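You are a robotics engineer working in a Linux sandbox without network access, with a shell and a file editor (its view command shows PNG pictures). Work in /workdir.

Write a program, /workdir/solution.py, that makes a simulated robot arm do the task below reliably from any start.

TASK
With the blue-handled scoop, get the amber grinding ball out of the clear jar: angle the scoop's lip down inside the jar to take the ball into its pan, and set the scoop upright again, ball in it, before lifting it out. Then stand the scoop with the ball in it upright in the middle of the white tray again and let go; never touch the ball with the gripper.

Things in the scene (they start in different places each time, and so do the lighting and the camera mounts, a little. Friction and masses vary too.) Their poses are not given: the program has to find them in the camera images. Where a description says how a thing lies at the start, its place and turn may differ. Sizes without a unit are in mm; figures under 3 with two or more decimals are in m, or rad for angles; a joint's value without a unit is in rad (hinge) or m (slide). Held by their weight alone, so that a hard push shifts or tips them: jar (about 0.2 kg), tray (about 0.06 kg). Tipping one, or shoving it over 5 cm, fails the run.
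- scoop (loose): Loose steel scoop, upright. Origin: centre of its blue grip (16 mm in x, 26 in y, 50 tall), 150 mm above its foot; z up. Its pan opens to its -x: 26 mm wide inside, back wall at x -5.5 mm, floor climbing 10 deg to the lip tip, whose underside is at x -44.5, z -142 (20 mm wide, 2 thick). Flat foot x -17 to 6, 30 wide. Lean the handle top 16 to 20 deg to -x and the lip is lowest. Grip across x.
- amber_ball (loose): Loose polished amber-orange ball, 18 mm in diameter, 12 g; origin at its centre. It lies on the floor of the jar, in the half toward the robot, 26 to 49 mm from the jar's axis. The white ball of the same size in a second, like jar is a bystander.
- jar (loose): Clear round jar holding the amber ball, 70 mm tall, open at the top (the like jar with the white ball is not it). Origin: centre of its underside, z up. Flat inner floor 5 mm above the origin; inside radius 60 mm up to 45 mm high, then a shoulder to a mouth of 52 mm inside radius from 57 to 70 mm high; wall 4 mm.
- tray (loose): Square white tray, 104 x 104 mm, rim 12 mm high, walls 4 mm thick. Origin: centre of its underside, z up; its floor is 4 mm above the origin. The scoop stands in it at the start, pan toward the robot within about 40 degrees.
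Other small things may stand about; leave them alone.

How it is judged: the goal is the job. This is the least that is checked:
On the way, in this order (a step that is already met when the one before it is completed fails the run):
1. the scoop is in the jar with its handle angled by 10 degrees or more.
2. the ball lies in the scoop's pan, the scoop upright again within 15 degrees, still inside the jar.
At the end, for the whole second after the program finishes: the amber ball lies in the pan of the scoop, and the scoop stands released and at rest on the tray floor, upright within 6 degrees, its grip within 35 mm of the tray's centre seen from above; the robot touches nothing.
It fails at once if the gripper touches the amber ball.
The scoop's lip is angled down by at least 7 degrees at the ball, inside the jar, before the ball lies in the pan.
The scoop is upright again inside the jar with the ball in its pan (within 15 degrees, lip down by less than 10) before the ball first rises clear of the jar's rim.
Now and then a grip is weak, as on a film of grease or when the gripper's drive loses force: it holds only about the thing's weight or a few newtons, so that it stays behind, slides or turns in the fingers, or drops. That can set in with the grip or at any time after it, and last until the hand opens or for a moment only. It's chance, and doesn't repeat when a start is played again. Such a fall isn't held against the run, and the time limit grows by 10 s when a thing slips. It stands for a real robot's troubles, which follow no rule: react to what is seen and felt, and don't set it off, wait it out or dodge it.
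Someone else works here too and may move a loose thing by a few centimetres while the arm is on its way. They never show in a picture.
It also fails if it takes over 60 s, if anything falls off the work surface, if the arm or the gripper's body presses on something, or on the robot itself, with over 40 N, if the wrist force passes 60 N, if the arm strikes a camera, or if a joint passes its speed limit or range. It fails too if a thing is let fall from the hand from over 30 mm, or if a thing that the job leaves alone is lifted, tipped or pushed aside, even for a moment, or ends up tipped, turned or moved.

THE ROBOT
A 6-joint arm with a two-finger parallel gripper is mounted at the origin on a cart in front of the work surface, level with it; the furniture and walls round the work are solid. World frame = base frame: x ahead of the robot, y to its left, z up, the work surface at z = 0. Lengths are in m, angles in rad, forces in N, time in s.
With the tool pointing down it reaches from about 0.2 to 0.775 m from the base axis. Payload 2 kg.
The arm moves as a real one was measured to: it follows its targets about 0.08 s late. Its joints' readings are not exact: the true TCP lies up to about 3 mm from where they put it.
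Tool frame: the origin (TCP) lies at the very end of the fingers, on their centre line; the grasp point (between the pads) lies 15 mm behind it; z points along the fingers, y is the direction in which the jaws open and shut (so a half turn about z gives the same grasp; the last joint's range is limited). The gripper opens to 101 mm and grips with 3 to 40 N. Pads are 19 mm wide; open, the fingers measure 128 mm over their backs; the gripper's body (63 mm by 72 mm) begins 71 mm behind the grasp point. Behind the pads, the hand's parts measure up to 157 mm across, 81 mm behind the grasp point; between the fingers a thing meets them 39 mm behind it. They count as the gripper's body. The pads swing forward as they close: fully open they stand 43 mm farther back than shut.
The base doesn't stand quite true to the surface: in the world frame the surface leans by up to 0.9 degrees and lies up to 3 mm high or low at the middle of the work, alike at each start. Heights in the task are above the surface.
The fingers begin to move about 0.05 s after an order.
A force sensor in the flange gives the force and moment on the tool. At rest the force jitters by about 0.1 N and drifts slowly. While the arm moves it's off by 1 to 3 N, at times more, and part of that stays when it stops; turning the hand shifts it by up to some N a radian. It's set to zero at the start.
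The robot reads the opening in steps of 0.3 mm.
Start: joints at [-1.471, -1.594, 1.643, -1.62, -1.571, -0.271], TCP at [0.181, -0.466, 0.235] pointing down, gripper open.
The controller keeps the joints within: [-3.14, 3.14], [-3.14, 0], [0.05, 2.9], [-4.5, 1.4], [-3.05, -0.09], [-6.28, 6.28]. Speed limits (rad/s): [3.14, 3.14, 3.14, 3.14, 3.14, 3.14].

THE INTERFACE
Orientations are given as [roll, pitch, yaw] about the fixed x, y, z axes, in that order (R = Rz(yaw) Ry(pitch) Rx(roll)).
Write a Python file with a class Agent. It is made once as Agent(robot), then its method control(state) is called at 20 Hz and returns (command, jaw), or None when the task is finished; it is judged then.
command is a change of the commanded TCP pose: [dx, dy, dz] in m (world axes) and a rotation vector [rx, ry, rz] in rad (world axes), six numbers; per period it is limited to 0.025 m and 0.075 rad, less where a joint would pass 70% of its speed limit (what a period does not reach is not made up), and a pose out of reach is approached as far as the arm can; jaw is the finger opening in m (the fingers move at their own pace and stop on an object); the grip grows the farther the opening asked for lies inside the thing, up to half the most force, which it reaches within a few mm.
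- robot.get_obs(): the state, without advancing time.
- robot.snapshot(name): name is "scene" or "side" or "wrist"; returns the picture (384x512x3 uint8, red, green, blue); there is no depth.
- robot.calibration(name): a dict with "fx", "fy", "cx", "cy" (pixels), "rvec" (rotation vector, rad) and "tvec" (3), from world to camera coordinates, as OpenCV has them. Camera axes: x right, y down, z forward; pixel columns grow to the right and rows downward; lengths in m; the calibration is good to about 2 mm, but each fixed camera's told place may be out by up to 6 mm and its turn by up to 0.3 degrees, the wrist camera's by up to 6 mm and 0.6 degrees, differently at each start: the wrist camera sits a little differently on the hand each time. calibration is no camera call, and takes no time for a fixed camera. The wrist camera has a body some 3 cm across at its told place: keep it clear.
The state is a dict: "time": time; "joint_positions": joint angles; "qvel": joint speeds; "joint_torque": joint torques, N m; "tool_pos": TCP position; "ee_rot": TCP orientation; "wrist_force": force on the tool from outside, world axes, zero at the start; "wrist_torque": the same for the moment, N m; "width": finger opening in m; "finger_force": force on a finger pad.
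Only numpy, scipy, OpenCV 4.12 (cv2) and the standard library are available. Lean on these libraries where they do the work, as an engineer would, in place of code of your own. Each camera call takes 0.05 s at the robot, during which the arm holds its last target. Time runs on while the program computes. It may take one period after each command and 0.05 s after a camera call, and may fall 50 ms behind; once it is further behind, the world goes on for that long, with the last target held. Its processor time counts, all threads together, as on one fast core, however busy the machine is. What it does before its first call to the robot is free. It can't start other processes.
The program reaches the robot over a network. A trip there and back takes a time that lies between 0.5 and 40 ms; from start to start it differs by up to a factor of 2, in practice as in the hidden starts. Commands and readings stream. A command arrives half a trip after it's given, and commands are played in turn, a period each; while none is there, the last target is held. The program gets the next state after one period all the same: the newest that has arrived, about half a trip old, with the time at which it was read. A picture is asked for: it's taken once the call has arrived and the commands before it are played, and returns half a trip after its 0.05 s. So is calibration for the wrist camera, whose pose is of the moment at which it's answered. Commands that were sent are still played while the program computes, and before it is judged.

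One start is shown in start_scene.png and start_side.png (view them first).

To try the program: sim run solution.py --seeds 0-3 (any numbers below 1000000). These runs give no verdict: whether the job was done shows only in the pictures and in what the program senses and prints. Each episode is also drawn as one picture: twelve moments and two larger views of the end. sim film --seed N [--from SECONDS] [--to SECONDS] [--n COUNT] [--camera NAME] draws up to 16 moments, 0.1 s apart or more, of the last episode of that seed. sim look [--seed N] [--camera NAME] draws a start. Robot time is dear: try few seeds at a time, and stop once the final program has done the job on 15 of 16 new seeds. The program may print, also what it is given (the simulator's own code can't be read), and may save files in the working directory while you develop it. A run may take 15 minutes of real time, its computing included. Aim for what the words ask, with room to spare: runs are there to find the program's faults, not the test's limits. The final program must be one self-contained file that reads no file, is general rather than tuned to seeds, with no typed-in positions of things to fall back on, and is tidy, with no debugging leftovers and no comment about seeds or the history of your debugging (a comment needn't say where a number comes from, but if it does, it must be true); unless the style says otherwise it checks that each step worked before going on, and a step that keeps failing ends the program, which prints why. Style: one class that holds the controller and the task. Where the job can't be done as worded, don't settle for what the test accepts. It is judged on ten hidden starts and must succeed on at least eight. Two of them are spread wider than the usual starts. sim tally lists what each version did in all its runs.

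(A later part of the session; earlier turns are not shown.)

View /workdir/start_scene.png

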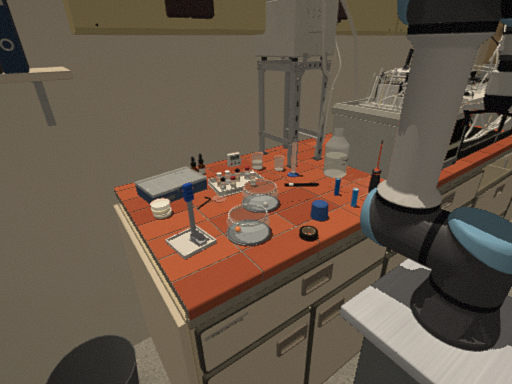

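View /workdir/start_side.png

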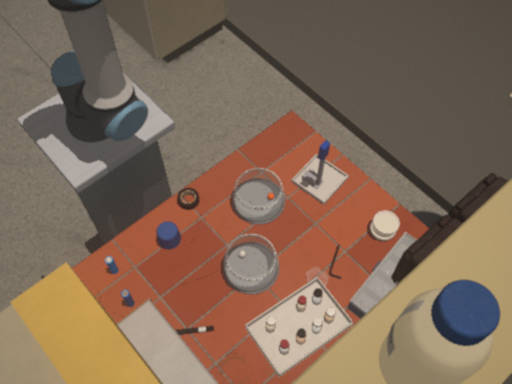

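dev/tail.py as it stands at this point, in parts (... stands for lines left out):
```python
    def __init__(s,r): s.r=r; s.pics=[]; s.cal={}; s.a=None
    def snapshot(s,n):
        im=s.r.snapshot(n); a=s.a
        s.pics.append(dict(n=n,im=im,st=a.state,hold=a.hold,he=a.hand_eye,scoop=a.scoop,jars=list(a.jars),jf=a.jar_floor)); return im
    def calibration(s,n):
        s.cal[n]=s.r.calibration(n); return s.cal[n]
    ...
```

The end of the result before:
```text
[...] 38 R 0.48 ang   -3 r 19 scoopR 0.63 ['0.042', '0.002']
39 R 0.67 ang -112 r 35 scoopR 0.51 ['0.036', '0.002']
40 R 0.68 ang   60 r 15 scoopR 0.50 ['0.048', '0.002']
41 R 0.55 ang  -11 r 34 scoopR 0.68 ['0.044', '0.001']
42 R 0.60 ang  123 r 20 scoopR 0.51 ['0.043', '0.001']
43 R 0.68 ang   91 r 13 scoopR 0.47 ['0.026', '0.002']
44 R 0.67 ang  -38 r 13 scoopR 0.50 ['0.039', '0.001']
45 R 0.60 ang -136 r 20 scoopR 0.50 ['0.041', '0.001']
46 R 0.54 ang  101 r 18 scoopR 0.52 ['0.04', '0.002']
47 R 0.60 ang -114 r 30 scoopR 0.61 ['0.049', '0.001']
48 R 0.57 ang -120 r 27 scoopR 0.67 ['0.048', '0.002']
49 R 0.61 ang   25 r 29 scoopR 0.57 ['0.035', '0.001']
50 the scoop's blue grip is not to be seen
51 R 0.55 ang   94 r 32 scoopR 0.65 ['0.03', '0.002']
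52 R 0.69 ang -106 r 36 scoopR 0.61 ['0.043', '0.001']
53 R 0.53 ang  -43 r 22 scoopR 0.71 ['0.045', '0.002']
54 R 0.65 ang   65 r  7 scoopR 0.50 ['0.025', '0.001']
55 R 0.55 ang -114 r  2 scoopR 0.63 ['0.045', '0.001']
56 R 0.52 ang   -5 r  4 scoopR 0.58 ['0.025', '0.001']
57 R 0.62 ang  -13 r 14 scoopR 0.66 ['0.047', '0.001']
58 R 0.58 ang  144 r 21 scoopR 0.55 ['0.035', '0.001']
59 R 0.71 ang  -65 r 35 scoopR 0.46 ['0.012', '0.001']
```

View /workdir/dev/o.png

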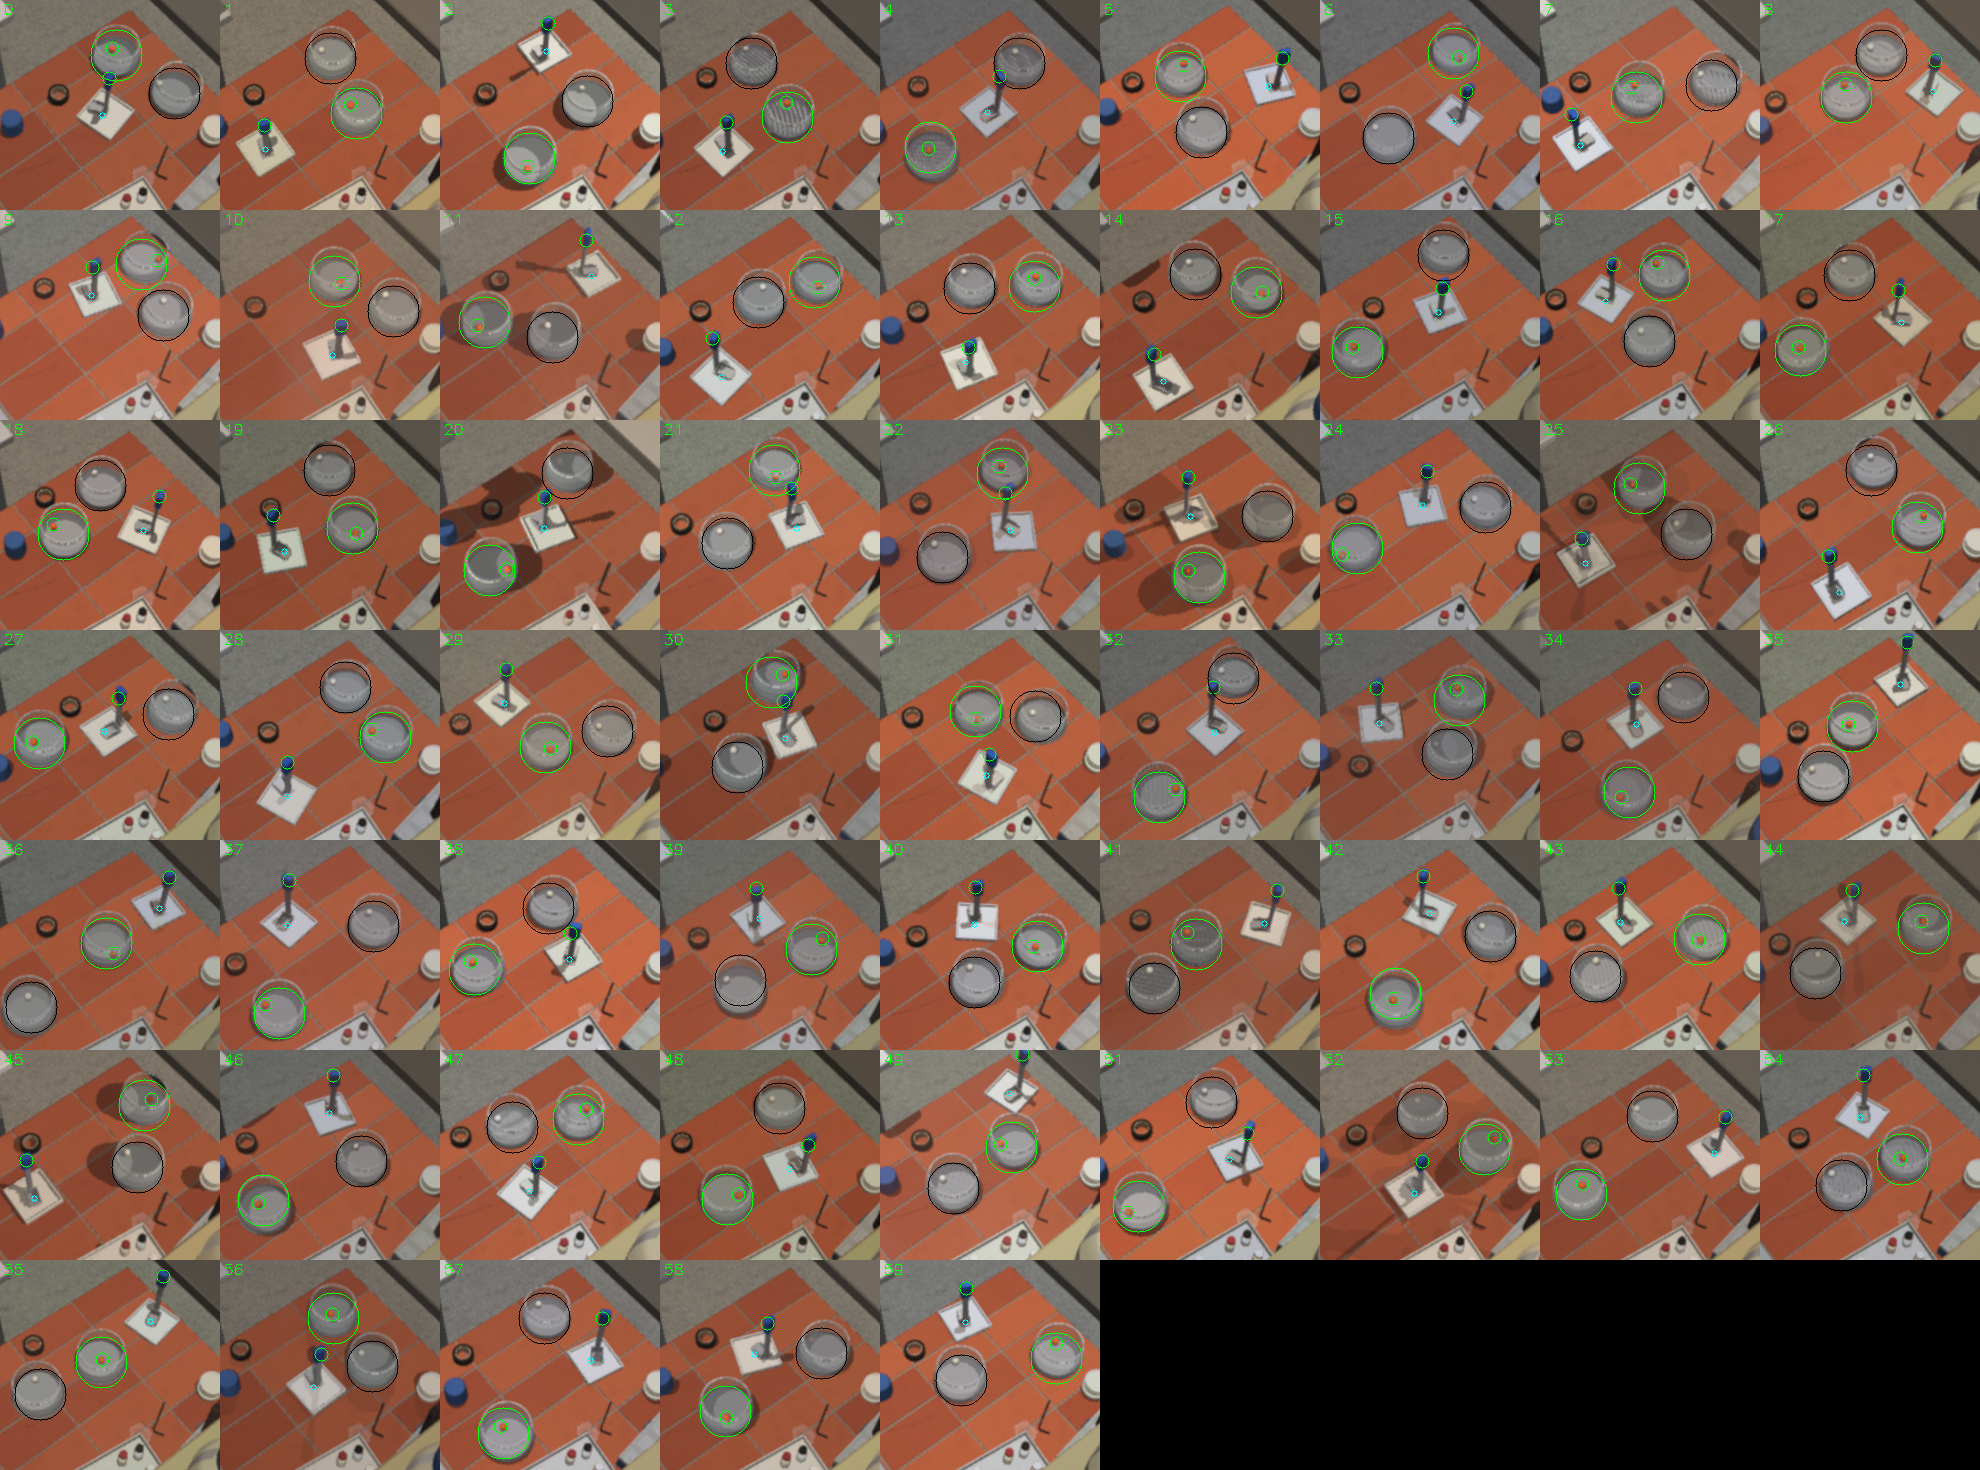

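```bash
cd /workdir; cat > dev/kin.py <<'E'
import sys,pickle,numpy as np
sys.path.insert(0,'.'); import solution as S
np.set_printoptions(precision=4,suppress=True,linewidth=160)
d=[.1625,0,0,.1333,.0997,.0996];a=[0,-.425,-.3922,0,0,0];al=[np.pi/2,0,0,np.pi/2,-np.pi/2,0]
def fk(q):
    T=S.nudge(turn=(0,0,np.pi))
    for i in range(6): T=T@S.nudge((0,0,d[i]),(0,0,q[i]))@S.nudge((a[i],0,0),(al[i],0,0))
    return T
pics,cal,log=pickle.load(open('dev/rec/s2.pkl','rb'))
for st,T,j in log[::90]:
    ag=S.Agent(None); ag.state=st; X=np.linalg.inv(fk(st['joint_positions']))@ag.tool(); print(X[:3,3],st['joint_positions'])
print(X); L=X[2,3]
def elbow(T):
    z=T[:3,2]; w=T[:3,3]-(L+d[5])*z; r=np.hypot(*w[:2]); q1=np.arctan2(w[1],w[0])-np.arcsin(d[3]/r)
    n=np.array([-np.sin(q1),np.cos(q1),0]); ax=np.cross(n,z); ax/=np.linalg.norm(ax)
    if ax@[np.cos(q1),np.sin(q1),0]<0: ax=-ax
    p=w-d[4]*ax-d[3]*n-[0,0,d[0]]; D=np.linalg.norm(p)
    c=(D*D-.425**2-.3922**2)/(2*.425*.3922); return np.arccos(c) if c<1 else -D
print(elbow(ag.tool()),st['joint_positions'][2])
print('    ',np.arange(-180,181,20))
for R in np.arange(.42,.78,.03):
    print('%.2f'%R,np.round([elbow(S.scoop_pose(S.LIP,[R+.06*np.cos(h),.06*np.sin(h),.006],h,S.LEAN)@np.linalg.inv(S.IDEAL_HOLD)) for h in np.radians(np.arange(-180,181,20))],2))
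for R in (.7,.73,.76,.775): print(R,elbow(S.tool_down([R,0,.235],0)),elbow(S.tool_down([R,0,.14],0)))
E
python3 dev/kin.py; python3 -c "
import cv2,numpy as np
cv2.imwrite('dev/o.png',np.hstack([cv2.imread('dev/looks/%s_50.png'%n) for n in ('side','scene')]))"
```

View /workdir/dev/o.png

```text
[-0.0006 -0.0003  0.2334] [-1.4713 -1.5939  1.6434 -1.6203 -1.5708 -0.2713]
[-0.0004  0.0006  0.2334] [ 0.2719 -1.6063  1.6554 -1.6199 -1.5708  1.0906]
[0.0001 0.0007 0.2334] [ 0.2757 -1.5952  1.6884 -1.6637 -1.5708  1.9143]
[-0.0005 -0.0005  0.2334] [-0.0859 -1.3086  1.4225 -1.6844 -1.5708 -0.7053]
[-0.0005 -0.0006  0.2336] [-0.2559 -1.0662  1.2171 -1.447  -1.3524 -0.9146]
[-0.0004 -0.0006  0.2334] [-0.1491 -1.2226  1.453  -1.7901 -1.56   -0.7779]
[-0.0006 -0.0003  0.2334] [ 0.2956 -1.5803  1.6733 -1.6635 -1.5707 -0.3331]
[-0.0006 -0.0003  0.2334] [ 0.345  -1.5984  1.8194 -1.7916 -1.5708 -0.2835]
[[ 0.      1.      0.     -0.0006]
 [-1.      0.      0.     -0.0003]
 [ 0.     -0.      1.      0.2334]
 [ 0.      0.      0.      1.    ]]
1.8186830613712033 1.81938
     [-180 -160 -140 -120 -100  -80  -60  -40  -20    0   20   40   60   80  100  120  140  160  180]
0.42 [2.45 2.4  2.3  2.17 2.03 1.88 1.75 1.65 1.58 1.56 1.59 1.67 1.78 1.92 2.08 2.23 2.35 2.43 2.45]
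0.45 [2.41 2.36 2.26 2.12 1.97 1.82 1.68 1.56 1.49 1.47 1.5  1.58 1.71 1.85 2.01 2.17 2.3  2.39 2.41]
0.48 [2.36 2.31 2.21 2.07 1.91 1.75 1.6  1.47 1.4  1.37 1.41 1.49 1.62 1.78 1.95 2.11 2.25 2.34 2.36]
0.51 [2.31 2.26 2.16 2.01 1.84 1.67 1.51 1.38 1.29 1.26 1.3  1.4  1.54 1.7  1.88 2.05 2.19 2.28 2.31]
0.54 [2.25 2.2  2.1  1.95 1.77 1.59 1.42 1.27 1.18 1.15 1.19 1.29 1.44 1.62 1.8  1.98 2.12 2.22 2.25]
0.57 [2.19 2.14 2.03 1.88 1.69 1.5  1.32 1.16 1.05 1.02 1.06 1.18 1.34 1.53 1.73 1.91 2.06 2.15 2.19]
0.60 [2.12 2.08 1.97 1.81 1.61 1.41 1.21 1.03 0.91 0.87 0.92 1.06 1.24 1.44 1.64 1.83 1.98 2.09 2.12]
0.63 [2.05 2.01 1.89 1.73 1.53 1.31 1.09 0.89 0.75 0.69 0.76 0.91 1.12 1.34 1.56 1.75 1.91 2.01 2.05]
0.66 [1.97 1.93 1.82 1.65 1.44 1.2  0.96 0.72 0.53 0.45 0.55 0.75 0.99 1.23 1.46 1.67 1.83 1.94 1.97]
0.69 [ 1.9   1.85  1.74  1.56  1.34  1.08  0.8   0.5   0.08 -0.82  0.16  0.53  0.84  1.11  1.36  1.58  1.75  1.86  1.9 ]
0.72 [ 1.81  1.77  1.65  1.47  1.23  0.95  0.61 -0.82 -0.84 -0.85 -0.84  0.11  0.65  0.98  1.26  1.49  1.66  1.78  1.81]
0.75 [ 1.73  1.69  1.56  1.37  1.11  0.79  0.32 -0.85 -0.87 -0.88 -0.87 -0.84  0.39  0.83  1.14  1.39  1.57  1.69  1.73]
0.78 [ 1.64  1.6   1.47  1.26  0.98  0.6  -0.83 -0.88 -0.9  -0.91 -0.9  -0.87 -0.83  0.64  1.01  1.28  1.48  1.6   1.64]
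0.7 1.0178254374571976 1.2437927893114153
0.73 0.8819601900916216 1.1244992765349053
0.76 0.7204849029543228 0.9914524144082695
0.775 0.6241796728022705 0.9179725653752803
```

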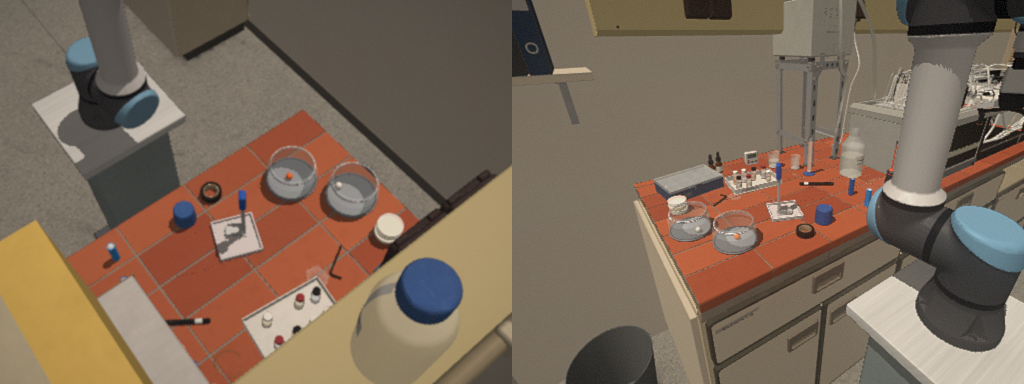

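```bash
cd /workdir; python3 - <<'E'
s=open('solution.py').read()
head=s[:s.index('class Agent:')]
head=head.replace('''class Slip(Exception):
    """The scoop has moved in the fingers."""''','''class Setback(Exception):
    """The scoop slipped or something was hit: put the scoop down and take it afresh."""''')
head=head.replace('''CARRY_HEIGHT = JAR_HEIGHT + 0.018       # of the foot
LOOK_HEIGHT = 0.235                     # of the TCP
JAW_WIDE, JAW_READY = 0.100, 0.050
FORCE_LIMIT = 20.0
TOUCH_FORCE = 2.0
''','''CARRY_HEIGHT = JAR_HEIGHT + 0.026       # of the foot
OVER_BALL = 2 * BALL_RADIUS + 0.006     # height above the jar's floor that clears the ball
CROWDED = 0.012                         # a ball nearer the axis leaves no room behind it
LOOK_HEIGHT = 0.235                     # of the TCP
JAW_WIDE, JAW_READY = 0.100, 0.040
BUMP_FORCE, TOUCH_FORCE, WEAK_GRIP = 20.0, 2.0, 8.0
WRIST = np.array([0.0, 0.0, -0.333])    # wrist centre in the tool frame
WRIST_REACH = 0.84                      # from the base axis, with the tool leaning outward
LAST_JOINT_LIMIT = 5.3
''')
head=head.replace('''def scoop_pose(''','''def wrap(angle):
    return (angle + np.pi) % (2 * np.pi) - np.pi


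def level_axes(heading):
    """Rows: the level direction heading, and the one to its left."""
    return np.array([[np.cos(heading), np.sin(heading)], [-np.sin(heading), np.cos(heading)]])


def tilt(scoop):
    return np.arccos(np.clip(scoop[2, 2], -1, 1))


def scoop_pose(''').replace('def nudge(','def offset(')
body='''class Agent:
    """Controller and task. The task is a generator that yields one command per period."""

    def __init__(self, robot):
        cv2.setNumThreads(1)
        self.robot = robot
        self.state = None
        self.target = None          # commanded tool pose
        self.jaw = JAW_WIDE
        self.cameras = {}           # name: (camera matrix, told pose)
        self.hand_eye = None        # wrist camera in the tool frame
        self.calibrated = False     # whether hand_eye has been corrected yet
        self.scoop = None           # last known pose of the scoop standing free
        self.hold = None            # scoop in the tool frame; None unless it is gripped
        self.first_hold = None      # hold, and the grip's outline, as the fingers closed
        self.first_outline = None
        self.pan_votes = 0.0        # evidence for where the pan is, summed since then
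        self.jar = self.other_jar = self.tray = None
        self.ball = None            # relative to the jar's axis
        self.jar_floor = JAR_FLOOR
        self.steps = self.task()

    def control(self, state):
        self.state = state
        try:
            return next(self.steps), self.jaw
        except StopIteration:
            self.say("done: the scoop stands in the tray with the ball in its pan")
        except (Failure, Setback) as failure:
            self.say(f"stopped: {failure}")
        return None

    def say(self, text):
        print(f"{self.state['time']:5.1f} s  {text}")

    def task(self):
        self.target = self.tool()
        self.survey()
        yield from self.swing_to_bench()
        for _ in range(4):
            try:
                yield from self.pick_scoop()
                if not self.ball_in_pan(self.check_hold(), self.held_pose()):
                    yield from self.fetch_ball()
                yield from self.lift()
                yield from self.stand_in_tray()
            except Setback as setback:
                self.say(setback)
                yield from self.recover()
            if self.job_done():
                return
            self.relocate_scoop()
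        raise Failure("the scoop would not end up in the tray with the ball")

    # ------------------------------------------------------- taking the scoop

    def swing_to_bench(self):
        """Bring the hand round close to the base, clear of the tall things on the bench."""
        start, end = bearing(self.target[:3, 3]), bearing(self.scoop[:3, 3])
        middle = start + 0.6 * (end - start)
        place = np.append(0.38 * level_axes(middle)[0], 0.30)
        yield from self.move(tool_down(place, middle), speed=0.45, accel=1.5, settle=0)

    def pick_scoop(self):
        for _ in range(3):
            if not (yield from self.measure_scoop()):
                continue
            self.jaw = JAW_READY
            yield from self.move(self.grasp_pose(), speed=0.15, accel=0.8)
            if (yield from self.close_on_grip()):
                break
            yield from self.withdraw()
        else:
            raise Failure("could not grip the scoop")
        yield from self.rise(0.010)
        self.check_hold()
        if self.over_jar():
            yield from self.move_scoop(self.upright_at(self.jar, self.jar_floor + OVER_BALL),
                                       speed=0.08, spin=0.6)

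    def grasp_pose(self, back=0.0):
        return self.scoop @ offset(back * UP) @ np.linalg.inv(IDEAL_HOLD)

    def measure_scoop(self):
        """See the grip from two sides and then from in line; False if the views disagree."""
        sights = []
        yaw = bearing(self.target[:3, 0])
        for stage in range(3):
            if stage == 1:
                turn = wrap(bearing(self.grasp_pose()[:3, 0]) - yaw)
                yaw += np.copysign(max(abs(turn), 1.3), turn)
            above = tool_down(np.append(self.scoop[:2, 3], LOOK_HEIGHT), yaw)
            yield from self.move(above if stage < 2 else self.grasp_pose(0.06), speed=0.4, accel=1.5)
            view = self.look()
            outline = self.grip_outline(view, self.scoop, reach=0.08)
            if outline is None:
                self.say("the grip is not where it was")
                self.relocate_scoop()
                return False
            sights.append((view, outline))
            self.scoop, hand_eye, misfit = self.locate_scoop(sights)
            self.say(f"DBG fit {self.scoop[:3, 3].round(4)} {np.degrees(tilt(self.scoop)):.0f} {misfit:.2f} {(hand_eye - self.hand_eye)[:3, 3].round(4)}")
            if stage > 0 and misfit > 1.0:
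                self.say(f"the views of the grip disagree by {misfit:.1f} pixels")
                self.scoop = self.locate_scoop(sights[-1:])[0]
                return False
        self.hand_eye, self.calibrated = hand_eye, True
        return True

    def close_on_grip(self):
        view = self.look()
        outline = self.grip_outline(view, self.scoop, reach=0.02)
        if outline is None or np.abs(outline - self.model_outline(view, self.scoop)).mean() > 3:
            self.say("the grip is not between the fingers")
            return False
        self.jaw = 0.0
        yield from self.wait(0.6)
        hold = IDEAL_HOLD.copy()
        hold[[0, 2], 3] = (np.linalg.inv(self.tool()) @ self.scoop)[[0, 2], 3]
        outline = self.grip_outline(self.look(), self.tool() @ hold, reach=0.02)
        if outline is None or abs(self.state["width"] - GRIP_THICKNESS) > 0.002:
            self.say("the fingers did not close on the grip's flats")
            return False
        self.hold = self.first_hold = hold
        self.first_outline, self.pan_votes = outline, 0.0
        return True

    # -------------------------------------------------------- taking the ball

    def fetch_ball(self):
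        for _ in range(4):
            yield from self.hover_over_jar()
            yield from self.move_scoop(self.upright_at(self.jar, self.jar_floor + OVER_BALL + 0.004),
                                       speed=0.12, settle=0)
            if np.linalg.norm(self.ball) < CROWDED:
                yield from self.nudge_ball_outward()
            yield from self.lower_lip_behind_ball()
            yield from self.sweep_ball()
            if self.ball_in_pan(self.check_hold(), self.held_pose()):
                self.say("the ball is in the pan")
                return
            self.say("the sweep missed the ball")
        raise Failure("could not take the ball into the pan")

    def hover_over_jar(self):
        """Centre the scoop over the jar in which the wrist camera sees the amber ball."""
        yield from self.lift()
        heading = self.sweep_heading()
        for attempt in range(4):
            yield from self.move_scoop(self.upright_at(self.jar, CARRY_HEIGHT, heading))
            if self.look_into_jar(reach=0.07):
                yield from self.move_scoop(
                    self.upright_at(self.jar, CARRY_HEIGHT, self.first_heading()), settle=0.1)
                return
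            if attempt % 2:
                self.jar, self.other_jar = self.other_jar, self.jar
            else:
                heading += 2.0      # the pan may be hiding the ball
        raise Failure("the amber ball is in neither jar")

    def look_into_jar(self, reach=0.04):
        """Measure jar and ball anew; False if the ball is not to be seen."""
        view = self.check_hold()
        self.jar = self.find_jar(view, self.jar, reach)
        cells = grid(self.jar, 0.072, 0.001)
        place, score = peak(cells, self.ball_score(view, cells, self.jar))
        self.say(f"DBG jar {self.jar.round(4)} ball {(place - self.jar).round(4)} {score:.2f}")
        if score > AMBER_SPOT:
            self.ball = place - self.jar
        return score > AMBER_SPOT

    def sweep_heading(self):
        """Along the jar's radius through the ball, or the nearest heading the arm can reach."""
        for turn in sorted(np.radians(np.arange(-180, 180, 3)), key=abs):
            heading = bearing(self.ball) + turn
            at_wall = self.lip_pose(heading, (JAR_INSIDE, 0), 0, LEAN) @ np.linalg.inv(IDEAL_HOLD)
            if np.linalg.norm(apply(at_wall, WRIST)[:2]) < WRIST_REACH:
                return heading
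        raise Failure("the jar is out of reach")

    def nudge_heading(self):
        return bearing(self.ball if np.linalg.norm(self.ball) > 0.005 else -self.jar)

    def first_heading(self):
        """The scoop goes in facing the ball, or side on if the ball has to be nudged first."""
        if np.linalg.norm(self.ball) >= CROWDED:
            return self.sweep_heading()
        side = np.copysign(np.pi / 2, wrap(self.heading() - self.nudge_heading()))
        return self.nudge_heading() + side

    def nudge_ball_outward(self):
        """Roll the ball off the jar's axis with the side of the pan."""
        outward, heading = level_axes(self.nudge_heading())[0], self.heading()
        contact = PAN_HALF_WIDTH + BALL_RADIUS

        def beside(distance, height):
            place = self.jar + self.ball + distance * outward
            return scoop_pose(FOOT - [0.010, 0, 0], np.append(place, self.jar_floor + height), heading)

        yield from self.move_scoop(beside(-contact - 0.005, OVER_BALL), speed=0.08, settle=0)
        yield from self.move_scoop(beside(-contact - 0.005, 0.007), speed=0.05)
        self.jar_floor = yield from self.touch_down(FOOT)
        travel = 0.024 - self.ball @ outward
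        yield from self.move_scoop(beside(-contact - 0.005, 0.002), settle=0)
        yield from self.move_scoop(beside(travel - contact, 0.002), speed=0.035, settle=0.1)
        yield from self.move_scoop(beside(travel - contact - 0.004, OVER_BALL), speed=0.08, settle=0)
        self.ball = self.ball + travel * outward
        yield from self.move_scoop(
            self.upright_at(self.jar, self.jar_floor + OVER_BALL + 0.004, self.sweep_heading()))

    def lip_pose(self, heading, place, height, lean):
        """Scoop with its lip at place (ahead, left) of the jar's axis, height above the floor."""
        lip = np.append(self.jar + place @ level_axes(heading), self.jar_floor + height)
        return scoop_pose(LIP, lip, heading, lean)

    def behind_ball(self, height):
        heading = self.sweep_heading()
        ahead, left = level_axes(heading) @ self.ball
        heel_room = np.sqrt((JAR_INSIDE - 0.003) ** 2 - min(abs(left) + PAN_HALF_WIDTH, 0.05) ** 2)
        ahead = max(min(ahead - BALL_RADIUS - 0.007, 0.032), PAN_LENGTH - heel_room)
        return self.lip_pose(heading, (ahead, left), height, LEAN)

    def lower_lip_behind_ball(self):
        leaning = self.lip_pose(self.sweep_heading(), (0.018, 0), OVER_BALL, LEAN)
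        yield from self.move_scoop(leaning, LIP, spin=0.5)
        self.look_into_jar()
        yield from self.move_scoop(self.behind_ball(OVER_BALL), LIP, speed=0.08, spin=0.8, settle=0)
        yield from self.move_scoop(self.behind_ball(0.007), LIP, speed=0.05)
        self.jar_floor = yield from self.touch_down(LIP)
        self.say(f"DBG floor {self.jar_floor:.4f}")
        yield from self.rise(0.001)
        self.look_into_jar()

    def sweep_ball(self):
        """Drive the ball up the lip against the wall, then right the scoop under it."""
        skim = 0.0005
        yield from self.move_scoop(self.behind_ball(skim), LIP, speed=0.05, spin=0.5, settle=0)
        heading = self.sweep_heading()
        left = level_axes(heading)[1] @ self.ball
        # A ball that meets the wall aslant rolls along it, and the lip follows.
        while abs(left) > 0.008:
            ahead = np.sqrt(max((JAR_INSIDE - BALL_RADIUS) ** 2 - left ** 2, 0)) - 0.006
            yield from self.move_scoop(self.lip_pose(heading, (ahead, left), skim, LEAN), LIP,
                                       speed=0.025, settle=0)
            left -= np.copysign(0.006, left)
        wall = np.sqrt(JAR_INSIDE ** 2 - (abs(left) + LIP_HALF_WIDTH) ** 2)
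        yield from self.move_scoop(self.lip_pose(heading, (wall + 0.001, left), skim, LEAN), LIP,
                                   speed=0.025)
        self.check_hold()
        yield from self.move_scoop(self.lip_pose(heading, (wall, left), 0.011, 0), LIP,
                                   spin=0.35, settle=0.4)
        yield from self.move_scoop(self.upright_at(self.jar, self.jar_floor + 0.005),
                                   speed=0.06, accel=0.25)

    # ------------------------------------------------- putting the scoop down

    def stand_in_tray(self):
        anchor = (FOOT + PAN_CENTRE) / 2
        for height in (CARRY_HEIGHT, TRAY_RIM + 0.012):
            goal = scoop_pose(anchor, np.append(self.tray, height), self.heading())
            yield from self.move_scoop(goal, speed=0.25 if height == CARRY_HEIGHT else 0.12)
            self.tray = self.find_tray([self.check_hold()], self.tray, reach=0.07)
        goal = scoop_pose(anchor, np.append(self.tray, TRAY_FLOOR + 0.008), self.heading())
        yield from self.move_scoop(goal, speed=0.05)
        yield from self.touch_down(FOOT)
        self.scoop = self.held_pose()
        yield from self.withdraw()

    def withdraw(self):
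        """Open the fingers and draw them back, clear of the grip."""
        self.hold = None
        self.jaw = JAW_READY
        yield from self.wait(0.45)
        yield from self.move(self.target @ offset(-0.075 * UP), speed=0.15, accel=0.8)

    def job_done(self):
        view = self.look()
        outline = self.grip_outline(view, self.scoop, reach=0.05)
        if outline is None or np.linalg.norm(self.scoop[:2, 3] - self.tray) > TRAY_HALF:
            return False
        scoop, _, misfit = self.fit_grip([(view, outline)], [self.scoop], upright=True)
        off_centre = np.linalg.norm(scoop[:2, 3] - self.find_tray([view], self.tray, reach=0.07))
        self.say(f"DBG released {off_centre * 1e3:.0f} mm from the tray's centre, misfit {misfit:.2f}")
        return misfit < 1.0 and off_centre < 0.025 and self.ball_in_pan(view, scoop)

    def recover(self):
        """Stand a scoop that is still in the fingers in the jar or the tray, and back away."""
        if self.hold is not None:
            self.scoop = self.held_pose()
            try:
                yield from self.set_down()
            except Setback as setback:
                self.say(setback)
            self.scoop = self.held_pose()
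        yield from self.withdraw()
        place = np.append(self.scoop[:2, 3], LOOK_HEIGHT)
        yield from self.move(tool_down(place, bearing(self.target[:3, 0])))

    def set_down(self):
        view = self.look()
        self.refit_hold(view)
        if self.over_jar():
            self.jar = place = self.find_jar(view, self.jar, reach=0.07)
        else:
            self.tray = place = self.find_tray([view], self.tray, reach=0.07)
        foot = apply(self.held_pose(), PAN_CENTRE)
        if np.linalg.norm(foot[:2] - place) > 0.008:
            yield from self.move_scoop(self.upright_at(place, max(foot[2], 0.016)),
                                       speed=0.1, spin=0.7, settle=0)
        yield from self.move_scoop(self.upright_at(place, 0.016), speed=0.12, spin=0.7, settle=0.15)
        self.refit_hold(self.look())
        yield from self.move_scoop(self.upright_at(place, 0.012), spin=0.7, settle=0.15)
        yield from self.touch_down(FOOT, depth=0.035)

    # ----------------------------------------------------------------- motion

    def tool(self):
        return pose(Rotation.from_euler("xyz", self.state["ee_rot"]), self.state["tool_pos"])

    def held_pose(self):
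        return self.tool() @ self.hold

    def heading(self):
        """Direction in which the held scoop's pan opens."""
        return bearing(-(self.target @ self.hold)[:3, 0])

    def over_jar(self):
        return np.linalg.norm(apply(self.held_pose(), PAN_CENTRE)[:2] - self.jar) < JAR_OUTSIDE

    def upright_at(self, place, height, heading=None):
        return scoop_pose(PAN_CENTRE, np.append(place, height),
                          self.heading() if heading is None else heading)

    def step_to(self, goal):
        command = np.append(goal[:3, 3] - self.target[:3, 3], turn_between(self.target, goal))
        self.target = goal
        yield command
        if self.hold is not None and self.state["width"] < GRIP_THICKNESS / 2:
            raise Setback("the scoop has left the fingers")

    def wait(self, seconds):
        for _ in range(round(seconds / PERIOD)):
            yield from self.step_to(self.target)

    def move(self, goal, pivot=np.zeros(3), speed=0.25, accel=0.6, spin=1.35, settle=0.25):
        """Ease to goal, with the tool-frame point pivot on a straight line."""
        start = self.target
        origin = apply(start, pivot)
        travel, turn = apply(goal, pivot) - origin, turn_between(start, goal)
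        if abs(turn[2]) > 1.0 and abs(self.state["joint_positions"][5] - turn[2]) > LAST_JOINT_LIMIT:
            turn *= 1 - 2 * np.pi / np.linalg.norm(turn)
        length, angle = np.linalg.norm(travel), np.linalg.norm(turn)
        duration = max(1.5 * length / speed, np.sqrt(6 * length / accel),
                       1.5 * angle / spin, np.sqrt(6 * angle / 5.0))
        count = int(duration / PERIOD) + 1
        force = np.array(self.state["wrist_force"])
        for t in np.arange(1, count + 1) / count:
            share = t * t * (3 - 2 * t)
            rotation = Rotation.from_rotvec(share * turn) * Rotation.from_matrix(start[:3, :3])
            yield from self.step_to(pose(rotation, origin + share * travel - rotation.apply(pivot)))
            if np.linalg.norm(self.state["wrist_force"] - force) > BUMP_FORCE:
                yield from self.step_to(self.tool())
                raise Setback("the hand ran into something")
        yield from self.wait(settle)
        if settle > 0.2 and np.linalg.norm(self.state["tool_pos"] - goal[:3, 3]) > 0.006:
            self.target = self.tool()
            raise Setback("the arm did not get to where it was sent")

    def move_scoop(self, goal, pivot=PAN_CENTRE, **pace):
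        yield from self.move(goal @ np.linalg.inv(self.hold), apply(self.hold, pivot), **pace)

    def rise(self, distance, settle=0.15):
        yield from self.move(offset(distance * UP) @ self.target, speed=0.12, settle=settle)

    def lift(self):
        yield from self.rise(CARRY_HEIGHT - apply(self.target @ self.hold, FOOT)[2], settle=0.1)
        self.check_hold()

    def touch_down(self, point, depth=0.020):
        """Creep down until the scoop meets the floor; return the height there of its point."""
        forces = [self.state["wrist_force"][2]] * 3
        step = 0.008 * PERIOD
        for _ in range(int(depth / step)):
            yield from self.step_to(offset(-step * UP) @ self.target)
            forces.append(self.state["wrist_force"][2])
            if forces[-1] - np.median(forces[-12:-2]) > TOUCH_FORCE:
                height = apply(self.held_pose(), point)[2]
                overshoot = self.state["tool_pos"][2] - self.target[2, 3]
                yield from self.step_to(offset(overshoot * UP) @ self.target)
                yield from self.wait(0.2)
                return height
        raise Setback("felt no floor under the scoop")

    # ---------------------------------------------------------------- cameras

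    def look(self, name="wrist"):
        image = self.robot.snapshot(name).astype(np.float32)
        on_wrist = name == "wrist"
        if name not in self.cameras:
            told = self.robot.calibration(name)
            matrix = np.array([[told["fx"], 0, told["cx"]], [0, told["fy"], told["cy"]]])
            mount = np.linalg.inv(offset(np.ravel(told["tvec"]), np.ravel(told["rvec"])))
            self.cameras[name] = matrix, mount
            if on_wrist:
                self.hand_eye = np.linalg.inv(self.tool()) @ mount
        matrix, mount = self.cameras[name]
        return View(image, matrix, self.tool() if on_wrist else mount, on_wrist)

    def project(self, view, points, hand_eye=None):
        """Pixels of world points, and the pixels per metre at each."""
        camera = view.mount
        if view.on_wrist:
            camera = camera @ (self.hand_eye if hand_eye is None else hand_eye)
        local = (points - camera[:3, 3]) @ camera[:3, :3]
        depth = np.maximum(local[..., 2:], 1e-3)
        return (local / depth) @ view.matrix.T, view.matrix[0, 0] / depth

    def plan(self, view, cells, height):
        """The picture as it falls on a level grid of cells."""
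        pixels = self.project(view, np.dstack([cells, np.full(cells.shape[:2], height)]))[0]
        return cv2.remap(view.image, pixels.astype(np.float32), None, cv2.INTER_LINEAR)

    def survey(self):
        """Find scoop, tray and jars roughly, anywhere in reach, with the fixed cameras."""
        views = [self.look("side"), self.look("scene")]
        self.look()
        cells = grid((0.4, 0.0), 0.6, 0.004)
        in_reach = np.abs(radii(cells, (0, 0)) - 0.54) < 0.25
        heights = TRAY_FLOOR - FOOT[2] + np.array([-0.018, 0, 0.018])
        blue = np.mean([self.blue_score(views, cells, height) for height in heights], 0)
        place, score = peak(cells, blue * in_reach)
        self.say(f"DBG blue {score:.2f}")
        if score < 0.1:
            raise Failure("the scoop's blue grip is not to be seen")
        self.scoop = scoop_pose(FOOT, np.append(place, TRAY_FLOOR), bearing(-place))
        self.tray = self.find_tray(views, place, reach=0.05)

        discs = in_reach & (radii(cells, self.tray) > TRAY_HALF + JAR_OUTSIDE - 0.02)
        for view in views:
            discs = discs * np.maximum(self.disc_score(view, cells, 0.010), 0)
        jars = []
        for _ in range(2):
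            jar = peak(cells, discs)[0]
            discs[radii(cells, jar) < 0.11] = 0
            near = grid(jar, 0.075, 0.0015)
            spots = [cv2.dilate(np.maximum(self.ball_score(view, near, jar), 0), np.ones((5, 5)))
                     for view in views]
            both = cv2.GaussianBlur((spots[0] + 0.02) * (spots[1] + 0.02), (0, 0), 2)
            jars.append((jar, *peak(near, both)))
        (self.jar, ball, _), (self.other_jar, _, _) = sorted(jars, key=lambda jar: -jar[2])
        self.ball = ball - self.jar
        self.say(f"DBG survey {place.round(3)} {self.tray.round(3)} {[(round(s, 3), j.round(3), (b - j).round(3)) for j, b, s in jars]}")

    def relocate_scoop(self):
        """Find the grip again near where it was, standing or leaning, with the fixed cameras."""
        views = [self.look("side"), self.look("scene")]
        cells = grid(self.scoop[:2, 3], 0.14, 0.004)
        heights = np.arange(0.075, 0.165, 0.006)
        found = [peak(cells, self.blue_score(views, cells, height)) for height in heights]
        scores = np.array([score for _, score in found])
        self.say(f"DBG relocate {scores.round(2)}")
        if scores.max() < 0.15:
            raise Failure("the scoop has fallen over, and this program cannot stand it up")
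        places = np.c_[[place for place, _ in found], heights]
        self.scoop[:3, 3] = np.average(places, axis=0, weights=scores ** 4)

    def blue_score(self, views, cells, height):
        """From 0 to 1: how blue each cell at this height looks to all the views."""
        blue = [np.minimum(blueness(self.plan(view, cells, height)) / 0.12, 1) for view in views]
        return cv2.GaussianBlur(np.prod(blue, 0), (0, 0), 1.0)

    def disc_score(self, view, cells, band):
        """How much the bench round each cell looks like the outline of a jar's grey base."""
        beyond = radii(grid((0, 0), JAR_OUTSIDE + band, pitch(cells)), (0, 0)) - JAR_OUTSIDE
        return edge_contrast(redness(self.plan(view, cells, self.jar_floor)), beyond, band)

    def amber_score(self, view, cells, height):
        """How much each cell at this height looks like a ball-sized amber spot."""
        radius = radii(grid((0, 0), 1.5 * BALL_RADIUS, pitch(cells)), (0, 0)) / BALL_RADIUS
        amber = np.clip(warmth(self.plan(view, cells, height)), 0, 0.45)
        return -contrast(amber, radius < 0.95, (radius > 1.05) & (radius < 1.45))

    def ball_score(self, view, cells, jar):
        inside = radii(cells, jar) < JAR_INSIDE - BALL_RADIUS + 0.005
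        return self.amber_score(view, cells, self.jar_floor + BALL_RADIUS) * inside

    def ball_in_pan(self, view, scoop):
        seat = apply(scoop, BALL_SEAT)
        cells = grid(seat, 0.026, 0.001)
        score = self.amber_score(view, cells, seat[2]) * (radii(cells, seat) < 0.010)
        place = peak(cells, score)[0]
        self.say(f"DBG in pan? {score.max():.2f} {((np.append(place, seat[2]) - seat) @ scoop[:3, :3] * 1e3).round(1)}")
        return score.max() > 2 * AMBER_SPOT

    def find_jar(self, view, place, reach):
        for band, step, radius in ((0.008, 0.002, reach), (0.004, 0.0008, 0.005)):
            cells = grid(place, JAR_OUTSIDE + band + radius, step)
            place, score = peak(cells, self.disc_score(view, cells, band)
                                * (radii(cells, place) < radius))
        self.say(f"DBG disc {score:.2f}")
        if score < 0.15:
            raise Failure("the jar is not where it was")
        return place

    def find_tray(self, views, guess, reach):
        step, band = 0.002, 0.008
        cells = grid(guess, 1.5 * TRAY_HALF + band + reach, step)
        plan = np.mean([redness(self.plan(view, cells, TRAY_RIM * 0.7)) for view in views], 0)
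        around = grid((0, 0), 1.5 * TRAY_HALF + band, step)
        scores = [edge_contrast(plan, np.abs(around @ level_axes(angle)).max(-1) - TRAY_HALF, band)
                  for angle in np.radians(np.arange(0, 90, 7.5))]
        place, score = peak(cells, np.max(scores, 0) * (radii(cells, guess) < reach))
        self.say(f"DBG tray {place.round(4)} {score:.2f}")
        if score < 0.25:
            raise Failure("the tray is not to be seen")
        return place

    # ------------------------------------------------------- the scoop's pose

    def grip_outline(self, view, scoop, reach):
        """Extent along NORMALS of the grip-sized blue patch nearest to the expected place."""
        centre, scale = self.project(view, scoop[:3, 3])
        blue = blueness(cv2.GaussianBlur(view.image, (0, 0), 0.7))
        count, labels, stats, centres = cv2.connectedComponentsWithStats(np.uint8(blue > 0.07))
        distance = np.linalg.norm(centres - centre, axis=1) / scale
        area = stats[:, cv2.CC_STAT_AREA] / scale ** 2
        fits = [i for i in range(1, count) if distance[i] < reach and 2.0e-4 < area[i] < 2e-3]
        if not fits:
            return None
        patch = labels == min(fits, key=lambda i: distance[i])
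        grown = cv2.dilate(np.uint8(patch), np.ones((5, 5)))
        x, y, width, height = cv2.boundingRect(grown)
        fine = cv2.resize((blue * grown)[y:y + height, x:x + width], None, fx=4, fy=4)
        hull = cv2.convexHull(cv2.findNonZero(np.uint8(fine > 0.4 * np.median(blue[patch]))))
        return (((hull[:, 0] + 0.5) / 4 - 0.5 + (x, y)) @ NORMALS.T).max(0)

    def model_outline(self, view, scoop, hand_eye=None):
        pixels, scale = self.project(view, apply(scoop, GRIP_CORE), hand_eye)
        return (pixels @ NORMALS.T + GRIP_ROUNDING * scale).max(0) - OUTLINE_SHRINK

    def fit_grip(self, sights, guesses, upright):
        """Scoop pose and camera mount that best explain the outlines, and the misfit in pixels.

        The mount is only free until it has been calibrated, and given several views.
        """
        free_mount = len(sights) > 1 and not self.calibrated

        def unpack(x, guess):
            if upright:
                rotation = Rotation.from_euler("z", bearing(guess[:3, 0]) + x[5])
            else:
                rotation = Rotation.from_rotvec(x[3:6]) * Rotation.from_matrix(guess[:3, :3])
            hand_eye = offset(x[6:]) @ self.hand_eye if free_mount else self.hand_eye
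            return pose(rotation, guess[:3, 3] + x[:3]), hand_eye

        def residuals(x, guess):
            scoop, hand_eye = unpack(x, guess)
            errors = [self.model_outline(view, scoop, hand_eye) - outline for view, outline in sights]
            off_floor = apply(scoop, PAN_CORNERS)[:, 2].min() - TRAY_FLOOR
            slack = 0.002 if self.calibrated else 0.0005
            return np.concatenate(errors + [x[3:5], x[6:] / 0.002, [off_floor / slack]])

        scales = np.repeat([0.001, 0.05, 0.001], 3)
        fits = [(least_squares(residuals, np.zeros(9), x_scale=scales, method="lm", ftol=1e-3,
                               max_nfev=200, args=(guess,)), guess) for guess in guesses]
        fit, guess = min(fits, key=lambda pair: pair[0].cost)
        return (*unpack(fit.x, guess), np.sqrt(np.mean(fit.fun ** 2)))

    def locate_scoop(self, sights):
        """Fit the scoop as standing or, once it has been handled, as leaning in the jar."""
        spins = [offset(turn=angle * UP) for angle in (0.0, 1.05, -1.05)]
        scoop, hand_eye, misfit = self.fit_grip(sights, [self.scoop @ s for s in spins], True)
        if self.calibrated and misfit > 0.7:
            grip = self.scoop[:3, 3]
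            lean = np.arccos(np.clip((grip[2] - JAR_FLOOR) / -FOOT[2], 0, 0.95))
            leaning = scoop_pose(np.zeros(3), grip, bearing(grip[:2] - self.jar), lean)
            other = self.fit_grip(sights, [self.scoop] + [leaning @ s for s in spins], False)
            if other[2] < misfit and tilt(other[0]) > np.radians(7):
                scoop, hand_eye, misfit = other
        # The grip looks the same after a half turn; the pan tells which way round it is.
        options = [scoop, scoop @ offset(turn=np.pi * UP)]
        shifts = grid((0, 0), 0.005, 0.001)
        scores = [sum(self.pan_score(view, option, shifts, hand_eye).max() for view, _ in sights)
                  for option in options]
        self.say(f"DBG facing {np.round(scores, 2)}")
        return options[int(np.argmax(scores))], hand_eye, misfit

    def pan_score(self, view, scoop, shifts, hand_eye=None):
        """How well the pan's outline lies on edges in the picture, for shifts in its x and y."""
        corners = self.project(view, apply(scoop, PAN_CORNERS), hand_eye)[0]
        hull = cv2.convexHull(corners.astype(np.float32))[:, 0]
        points, normals = [], []
        for a, b in zip(hull, np.roll(hull, -1, 0)):
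            length = np.linalg.norm(b - a)
            for t in np.arange(1, length - 0.5, 1.5) / length:
                points.append(a + t * (b - a))
                normals.append(np.array([b[1] - a[1], a[0] - b[0]]) / length)
        shifted = PAN_CENTRE + np.pad(shifts.reshape(-1, 2), ((0, 0), (0, 1)))
        moves = (self.project(view, apply(scoop, shifted), hand_eye)[0]
                 - self.project(view, apply(scoop, PAN_CENTRE), hand_eye)[0])
        places = moves[:, None] + points
        image = np.log(view.image + 20)
        outside, inside = (cv2.remap(image, np.float32(places + side * np.array(normals)), None,
                                     cv2.INTER_LINEAR) for side in (1.2, -1.2))
        edge = np.linalg.norm(outside - inside, axis=-1)
        return (edge / (edge + 0.25)).mean(1).reshape(shifts.shape[:2])

    def held_outline(self, view):
        outline = self.grip_outline(view, view.mount @ self.hold, reach=0.05)
        if outline is None or self.state["width"] < GRIP_THICKNESS / 2:
            raise Setback("the scoop has left the fingers")
        return outline

    def check_hold(self):
        """Make sure from a wrist picture that the hold is sound, and refine where the pan is."""
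        view = self.look()
        change = np.abs(self.held_outline(view) - self.first_outline).mean()
        if change > 1.5:
            raise Setback("the scoop has moved in the fingers")
        if self.state["finger_force"] < WEAK_GRIP:
            raise Setback("the grip has gone weak")
        shifts = grid((0, 0), 0.007, 0.0005)
        self.pan_votes = self.pan_votes + self.pan_score(view, view.mount @ self.first_hold, shifts)
        self.hold = self.first_hold @ offset(np.append(peak(shifts, self.pan_votes)[0], 0))
        self.say(f"DBG hold {change:.2f} {(peak(shifts, self.pan_votes)[0] * 1e3).round(1)}")
        return view

    def refit_hold(self, view):
        """Follow a scoop that has slid or turned in the plane of the pads."""
        change = self.held_outline(view) - self.first_outline
        before = self.model_outline(view, view.mount @ self.first_hold)

        def moved(x):
            return self.first_hold @ offset((0, x[0], x[1]), (x[2], 0, 0))

        def residuals(x):
            outline = self.model_outline(view, view.mount @ moved(x))
            return np.append(outline - before - change, x / [0.005, 0.02, 0.2])

        x = least_squares(residuals, np.zeros(3), x_scale=[0.001, 0.001, 0.01], loss="soft_l1").x
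        self.say(f"DBG refit {(x * [1e3, 1e3, 57.3]).round(1)}")
        self.hold = moved(x)
'''
head=head.replace('''def grid(centre''','''def edge_contrast(plan, beyond, band):
    """Contrast across a shape's edge; beyond is each kernel cell's distance outside it."""
    return contrast(plan, (beyond > -band) & (beyond < 0), (beyond >= 0) & (beyond < band))


def pitch(cells):
    return cells[1, 0, 0] - cells[0, 0, 0]


def grid(centre''').replace('''        step = cells[1, 0, 0] - cells[0, 0, 0]
        for axis''','''        for axis''').replace("+= step * 0.5","+= pitch(cells) * 0.5")
head=head.replace("FOOT = np","PAN_LENGTH, PAN_HALF_WIDTH, LIP_HALF_WIDTH = 0.0505, 0.015, 0.010\nFOOT = np",1)
head=head.replace("threshold takes off\n","threshold takes off\nAMBER_SPOT = 0.12                       # least contrast that counts as the ball\n")
open('solution.py','w').write(head+body)
t=open('dev/tail.py').read().replace("jars=list(a.jars)","jar=a.jar,ball=a.ball"); open('dev/tail.py','w').write(t)
E
sed -i 's/^cd \/workdir; cat solution.py dev\/tail.py > dev\/d.py; sim run dev\/d.py --seeds $1 | tee dev\/last.txt/cd \/workdir; cat solution.py dev\/tail.py $2 > dev\/d.py; sim run dev\/d.py --seeds $1 > dev\/last.txt; cat dev\/last.txt/' dev/run.sh; bash dev/run.sh 50,55,9
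```

```text
seed 50: ran (39.38 s, 0.08 s of it while the program computed)
  peaks (forces smoothed over 0.04 s; joint_speed as a share of its limit): {'wrist_N': 7.31, 'joint_speed': 0.42}
  printed:
      0.0 s  DBG blue 0.72
      0.0 s  DBG tray [0.5283 0.0519] 0.44
      0.0 s  DBG survey [0.532 0.072] [0.528 0.052] [(0.054, array([0.486, 0.26 ]), array([-0.002, -0.005])), (0.001, array([0.615, 0.349]), array([-0.036, -0.013]))]
      2.9 s  DBG facing [0.59 0.38]
      2.9 s  DBG fit [0.535  0.0632 0.1543] 0 0.52 [0. 0. 0.]
      4.6 s  DBG facing [1.18 0.81]
      4.6 s  DBG fit [0.5357 0.0654 0.1542] 0 0.43 [-0.0012 -0.0026  0.0035]
      6.1 s  DBG facing [1.77 1.16]
      6.1 s  DBG fit [0.5358 0.0654 0.1542] 0 0.44 [-0.0014 -0.0027  0.0039]
      8.4 s  DBG hold 0.15 [ 2.4 -0.3]
      8.4 s  DBG hold 0.14 [ 2.3 -0.3]
      8.4 s  DBG in pan? 0.01 [ 2.7  8.9 -0. ]
      9.6 s  DBG hold 0.15 [ 2.3 -0.1]
     11.4 s  DBG hold 0.18 [2.1 0. ]
     11.4 s  DBG disc 0.35
     11.4 s  DBG jar [0.4916 0.2534] ball [-0.0059 -0.0027] 0.39
     20.7 s  DBG hold 0.27 [2.1 0.1]
     20.7 s  DBG disc 0.44
     20.7 s  DBG jar [0.4902 0.2525] ball [-0.0194 -0.0098] 0.39
     23.1 s  DBG floor 0.0071
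     23.4 s  DBG hold 0.34 [2.2 0.1]
     23.4 s  DBG disc 0.46
     23.4 s  DBG jar [0.4904 0.2525] ball [-0.0193 -0.0096] 0.40
     27.1 s  DBG hold 0.17 [2.3 0. ]
     30.3 s  DBG hold 0.16 [2.3 0.1]
     30.3 s  DBG in pan? 0.39 [-1.   2.2 -0. ]
     30.3 s  the ball is in the pan
     31.5 s  DBG hold 0.32 [2.3 0.1]
     33.2 s  DBG hold 0.15 [2.2 0.2]
     33.2 s  DBG tray [0.5366 0.0454] 0.72
     34.5 s  DBG hold 0.29 [2.3 0.1]
     34.5 s  DBG tray [0.5366 0.0453] 0.76
     38.0 s  DBG tray [0.5368 0.0453] 0.80
     38.0 s  DBG released 6 mm from the tray's centre, misfit 0.35
     38.0 s  DBG in pan? 0.39 [2.3 3.  0. ]
     38.0 s  done: the scoop stands in the tray with the ball in its pan
    REC 404551
seed 55: ran (41.08 s, 0.1 s of it while the program computed)
  peaks (forces smoothed over 0.04 s; joint_speed as a share of its limit): {'wrist_N': 5.27, 'joint_speed': 0.44}
  printed:
      0.0 s  DBG blue 0.87
      0.0 s  DBG tray [0.511  0.3588] 0.46
      0.0 s  DBG survey [0.5   0.384] [0.511 0.359] [(0.051, array([0.525, 0.182]), array([ 0.004, -0.   ])), (0.001, array([0.506, 0.006]), array([-0.035,  0.015]))]
      3.8 s  DBG facing [0.64 0.49]
      3.8 s  DBG fit [0.5029 0.3809 0.1548] 0 1.26 [0. 0. 0.]
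      5.6 s  DBG facing [1.3  0.85]
      5.6 s  DBG fit [0.5017 0.3801 0.1545] 0 0.81 [-0.0036  0.0003  0.008 ]
      6.8 s  DBG facing [1.91 1.24]
      6.8 s  DBG fit [0.5017 0.3802 0.1546] 0 0.74 [-0.0041  0.0002  0.0092]
      9.1 s  DBG hold 0.10 [ 1.8 -1.4]
      9.1 s  DBG hold 0.13 [ 1.8 -1.4]
      9.1 s  DBG in pan? 0.01 [ 2.7 -8.9  0. ]
     10.4 s  DBG hold 0.22 [ 1.7 -1.2]
     12.1 s  DBG hold 0.34 [ 1.7 -1.3]
     12.1 s  DBG disc 0.46
     12.1 s  DBG jar [0.5269 0.177 ] ball [0.0019 0.0012] 0.17
     22.5 s  DBG hold 0.26 [ 1.6 -1.3]
     22.5 s  DBG disc 0.48
     22.5 s  DBG jar [0.5269 0.1762] ball [-0.0212 -0.0069] 0.39
     24.9 s  DBG floor 0.0038
     25.2 s  DBG hold 0.27 [ 1.6 -1.4]
     25.2 s  DBG disc 0.49
     25.2 s  DBG jar [0.5275 0.176 ] ball [-0.0211 -0.0063] 0.42
     29.0 s  DBG hold 0.31 [ 1.6 -1.4]
     32.1 s  DBG hold 0.31 [ 1.6 -1.4]
     32.1 s  DBG in pan? 0.40 [-0.7  3.2 -0. ]
     32.1 s  the ball is in the pan
     33.4 s  DBG hold 0.34 [ 1.6 -1.4]
     35.0 s  DBG hold 0.18 [ 1.5 -1.3]
     35.0 s  DBG tray [0.5166 0.3578] 0.74
     36.3 s  DBG hold 0.21 [ 1.5 -1.4]
     36.3 s  DBG tray [0.5168 0.3571] 0.70
     39.7 s  DBG tray [0.5167 0.3575] 0.75
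     39.7 s  DBG released 8 mm from the tray's centre, misfit 0.31
     39.7 s  DBG in pan? 0.39 [1.5 5.6 0. ]
     39.7 s  done: the scoop stands in the tray with the ball in its pan
    REC 440570
seed 9: ran (10.93 s, 0.09 s of it while the program computed)
  peaks (forces smoothed over 0.04 s; joint_speed as a share of its limit): {'wrist_N': 1.32, 'joint_speed': 0.42}
  printed:
      0.0 s  DBG blue 0.88
      0.0 s  DBG tray [0.4781 0.1819] 0.44
      0.0 s  DBG survey [0.478 0.174] [0.478 0.182] [(0.046, array([0.472, 0.35 ]), array([0.021, 0.035])), (0.001, array([0.622, 0.291]), array([-0.026,  0.014]))]
      3.1 s  DBG facing [0.46 0.34]
      3.1 s  DBG fit [0.481  0.1654 0.1538] 0 0.68 [0. 0. 0.]
      4.9 s  DBG facing [0.96 0.71]
      4.9 s  DBG fit [0.4869 0.1687 0.1531] 0 2.47 [ 0.0096 -0.0036 -0.0146]
      4.9 s  the views of the grip disagree by 2.5 pixels
      4.9 s  DBG facing [0.51 0.41]
      5.4 s  DBG facing [0.46 0.38]
      5.4 s  DBG fit [0.4822 0.1727 0.1521] 0 3.11 [0. 0. 0.]
      7.2 s  DBG facing [0.97 0.67]
      7.2 s  DBG fit [0.4855 0.1677 0.1531] 0 2.10 [ 0.0088 -0.0025 -0.0139]
      7.2 s  the views of the grip disagree by 2.1 pixels
      7.2 s  DBG facing [0.49 0.33]
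      7.7 s  DBG facing [0.49 0.34]
      7.7 s  DBG fit [0.4806 0.1661 0.1536] 0 0.94 [0. 0. 0.]
      9.6 s  DBG facing [0.96 0.71]
      9.6 s  DBG fit [0.4862 0.1687 0.153 ] 0 2.39 [ 0.0096 -0.0028 -0.0153]
      9.6 s  the views of the grip disagree by 2.4 pixels
      9.6 s  DBG facing [0.48 0.39]
      9.6 s  stopped: could not grip the scoop
    REC 437509
seed 9 drawn, picture: /workdir/pics/film_10_9.png
seed 50 drawn, picture: /workdir/pics/film_10_50.png
seed 55 drawn, picture: /workdir/pics/film_10_55.png
3 run
```

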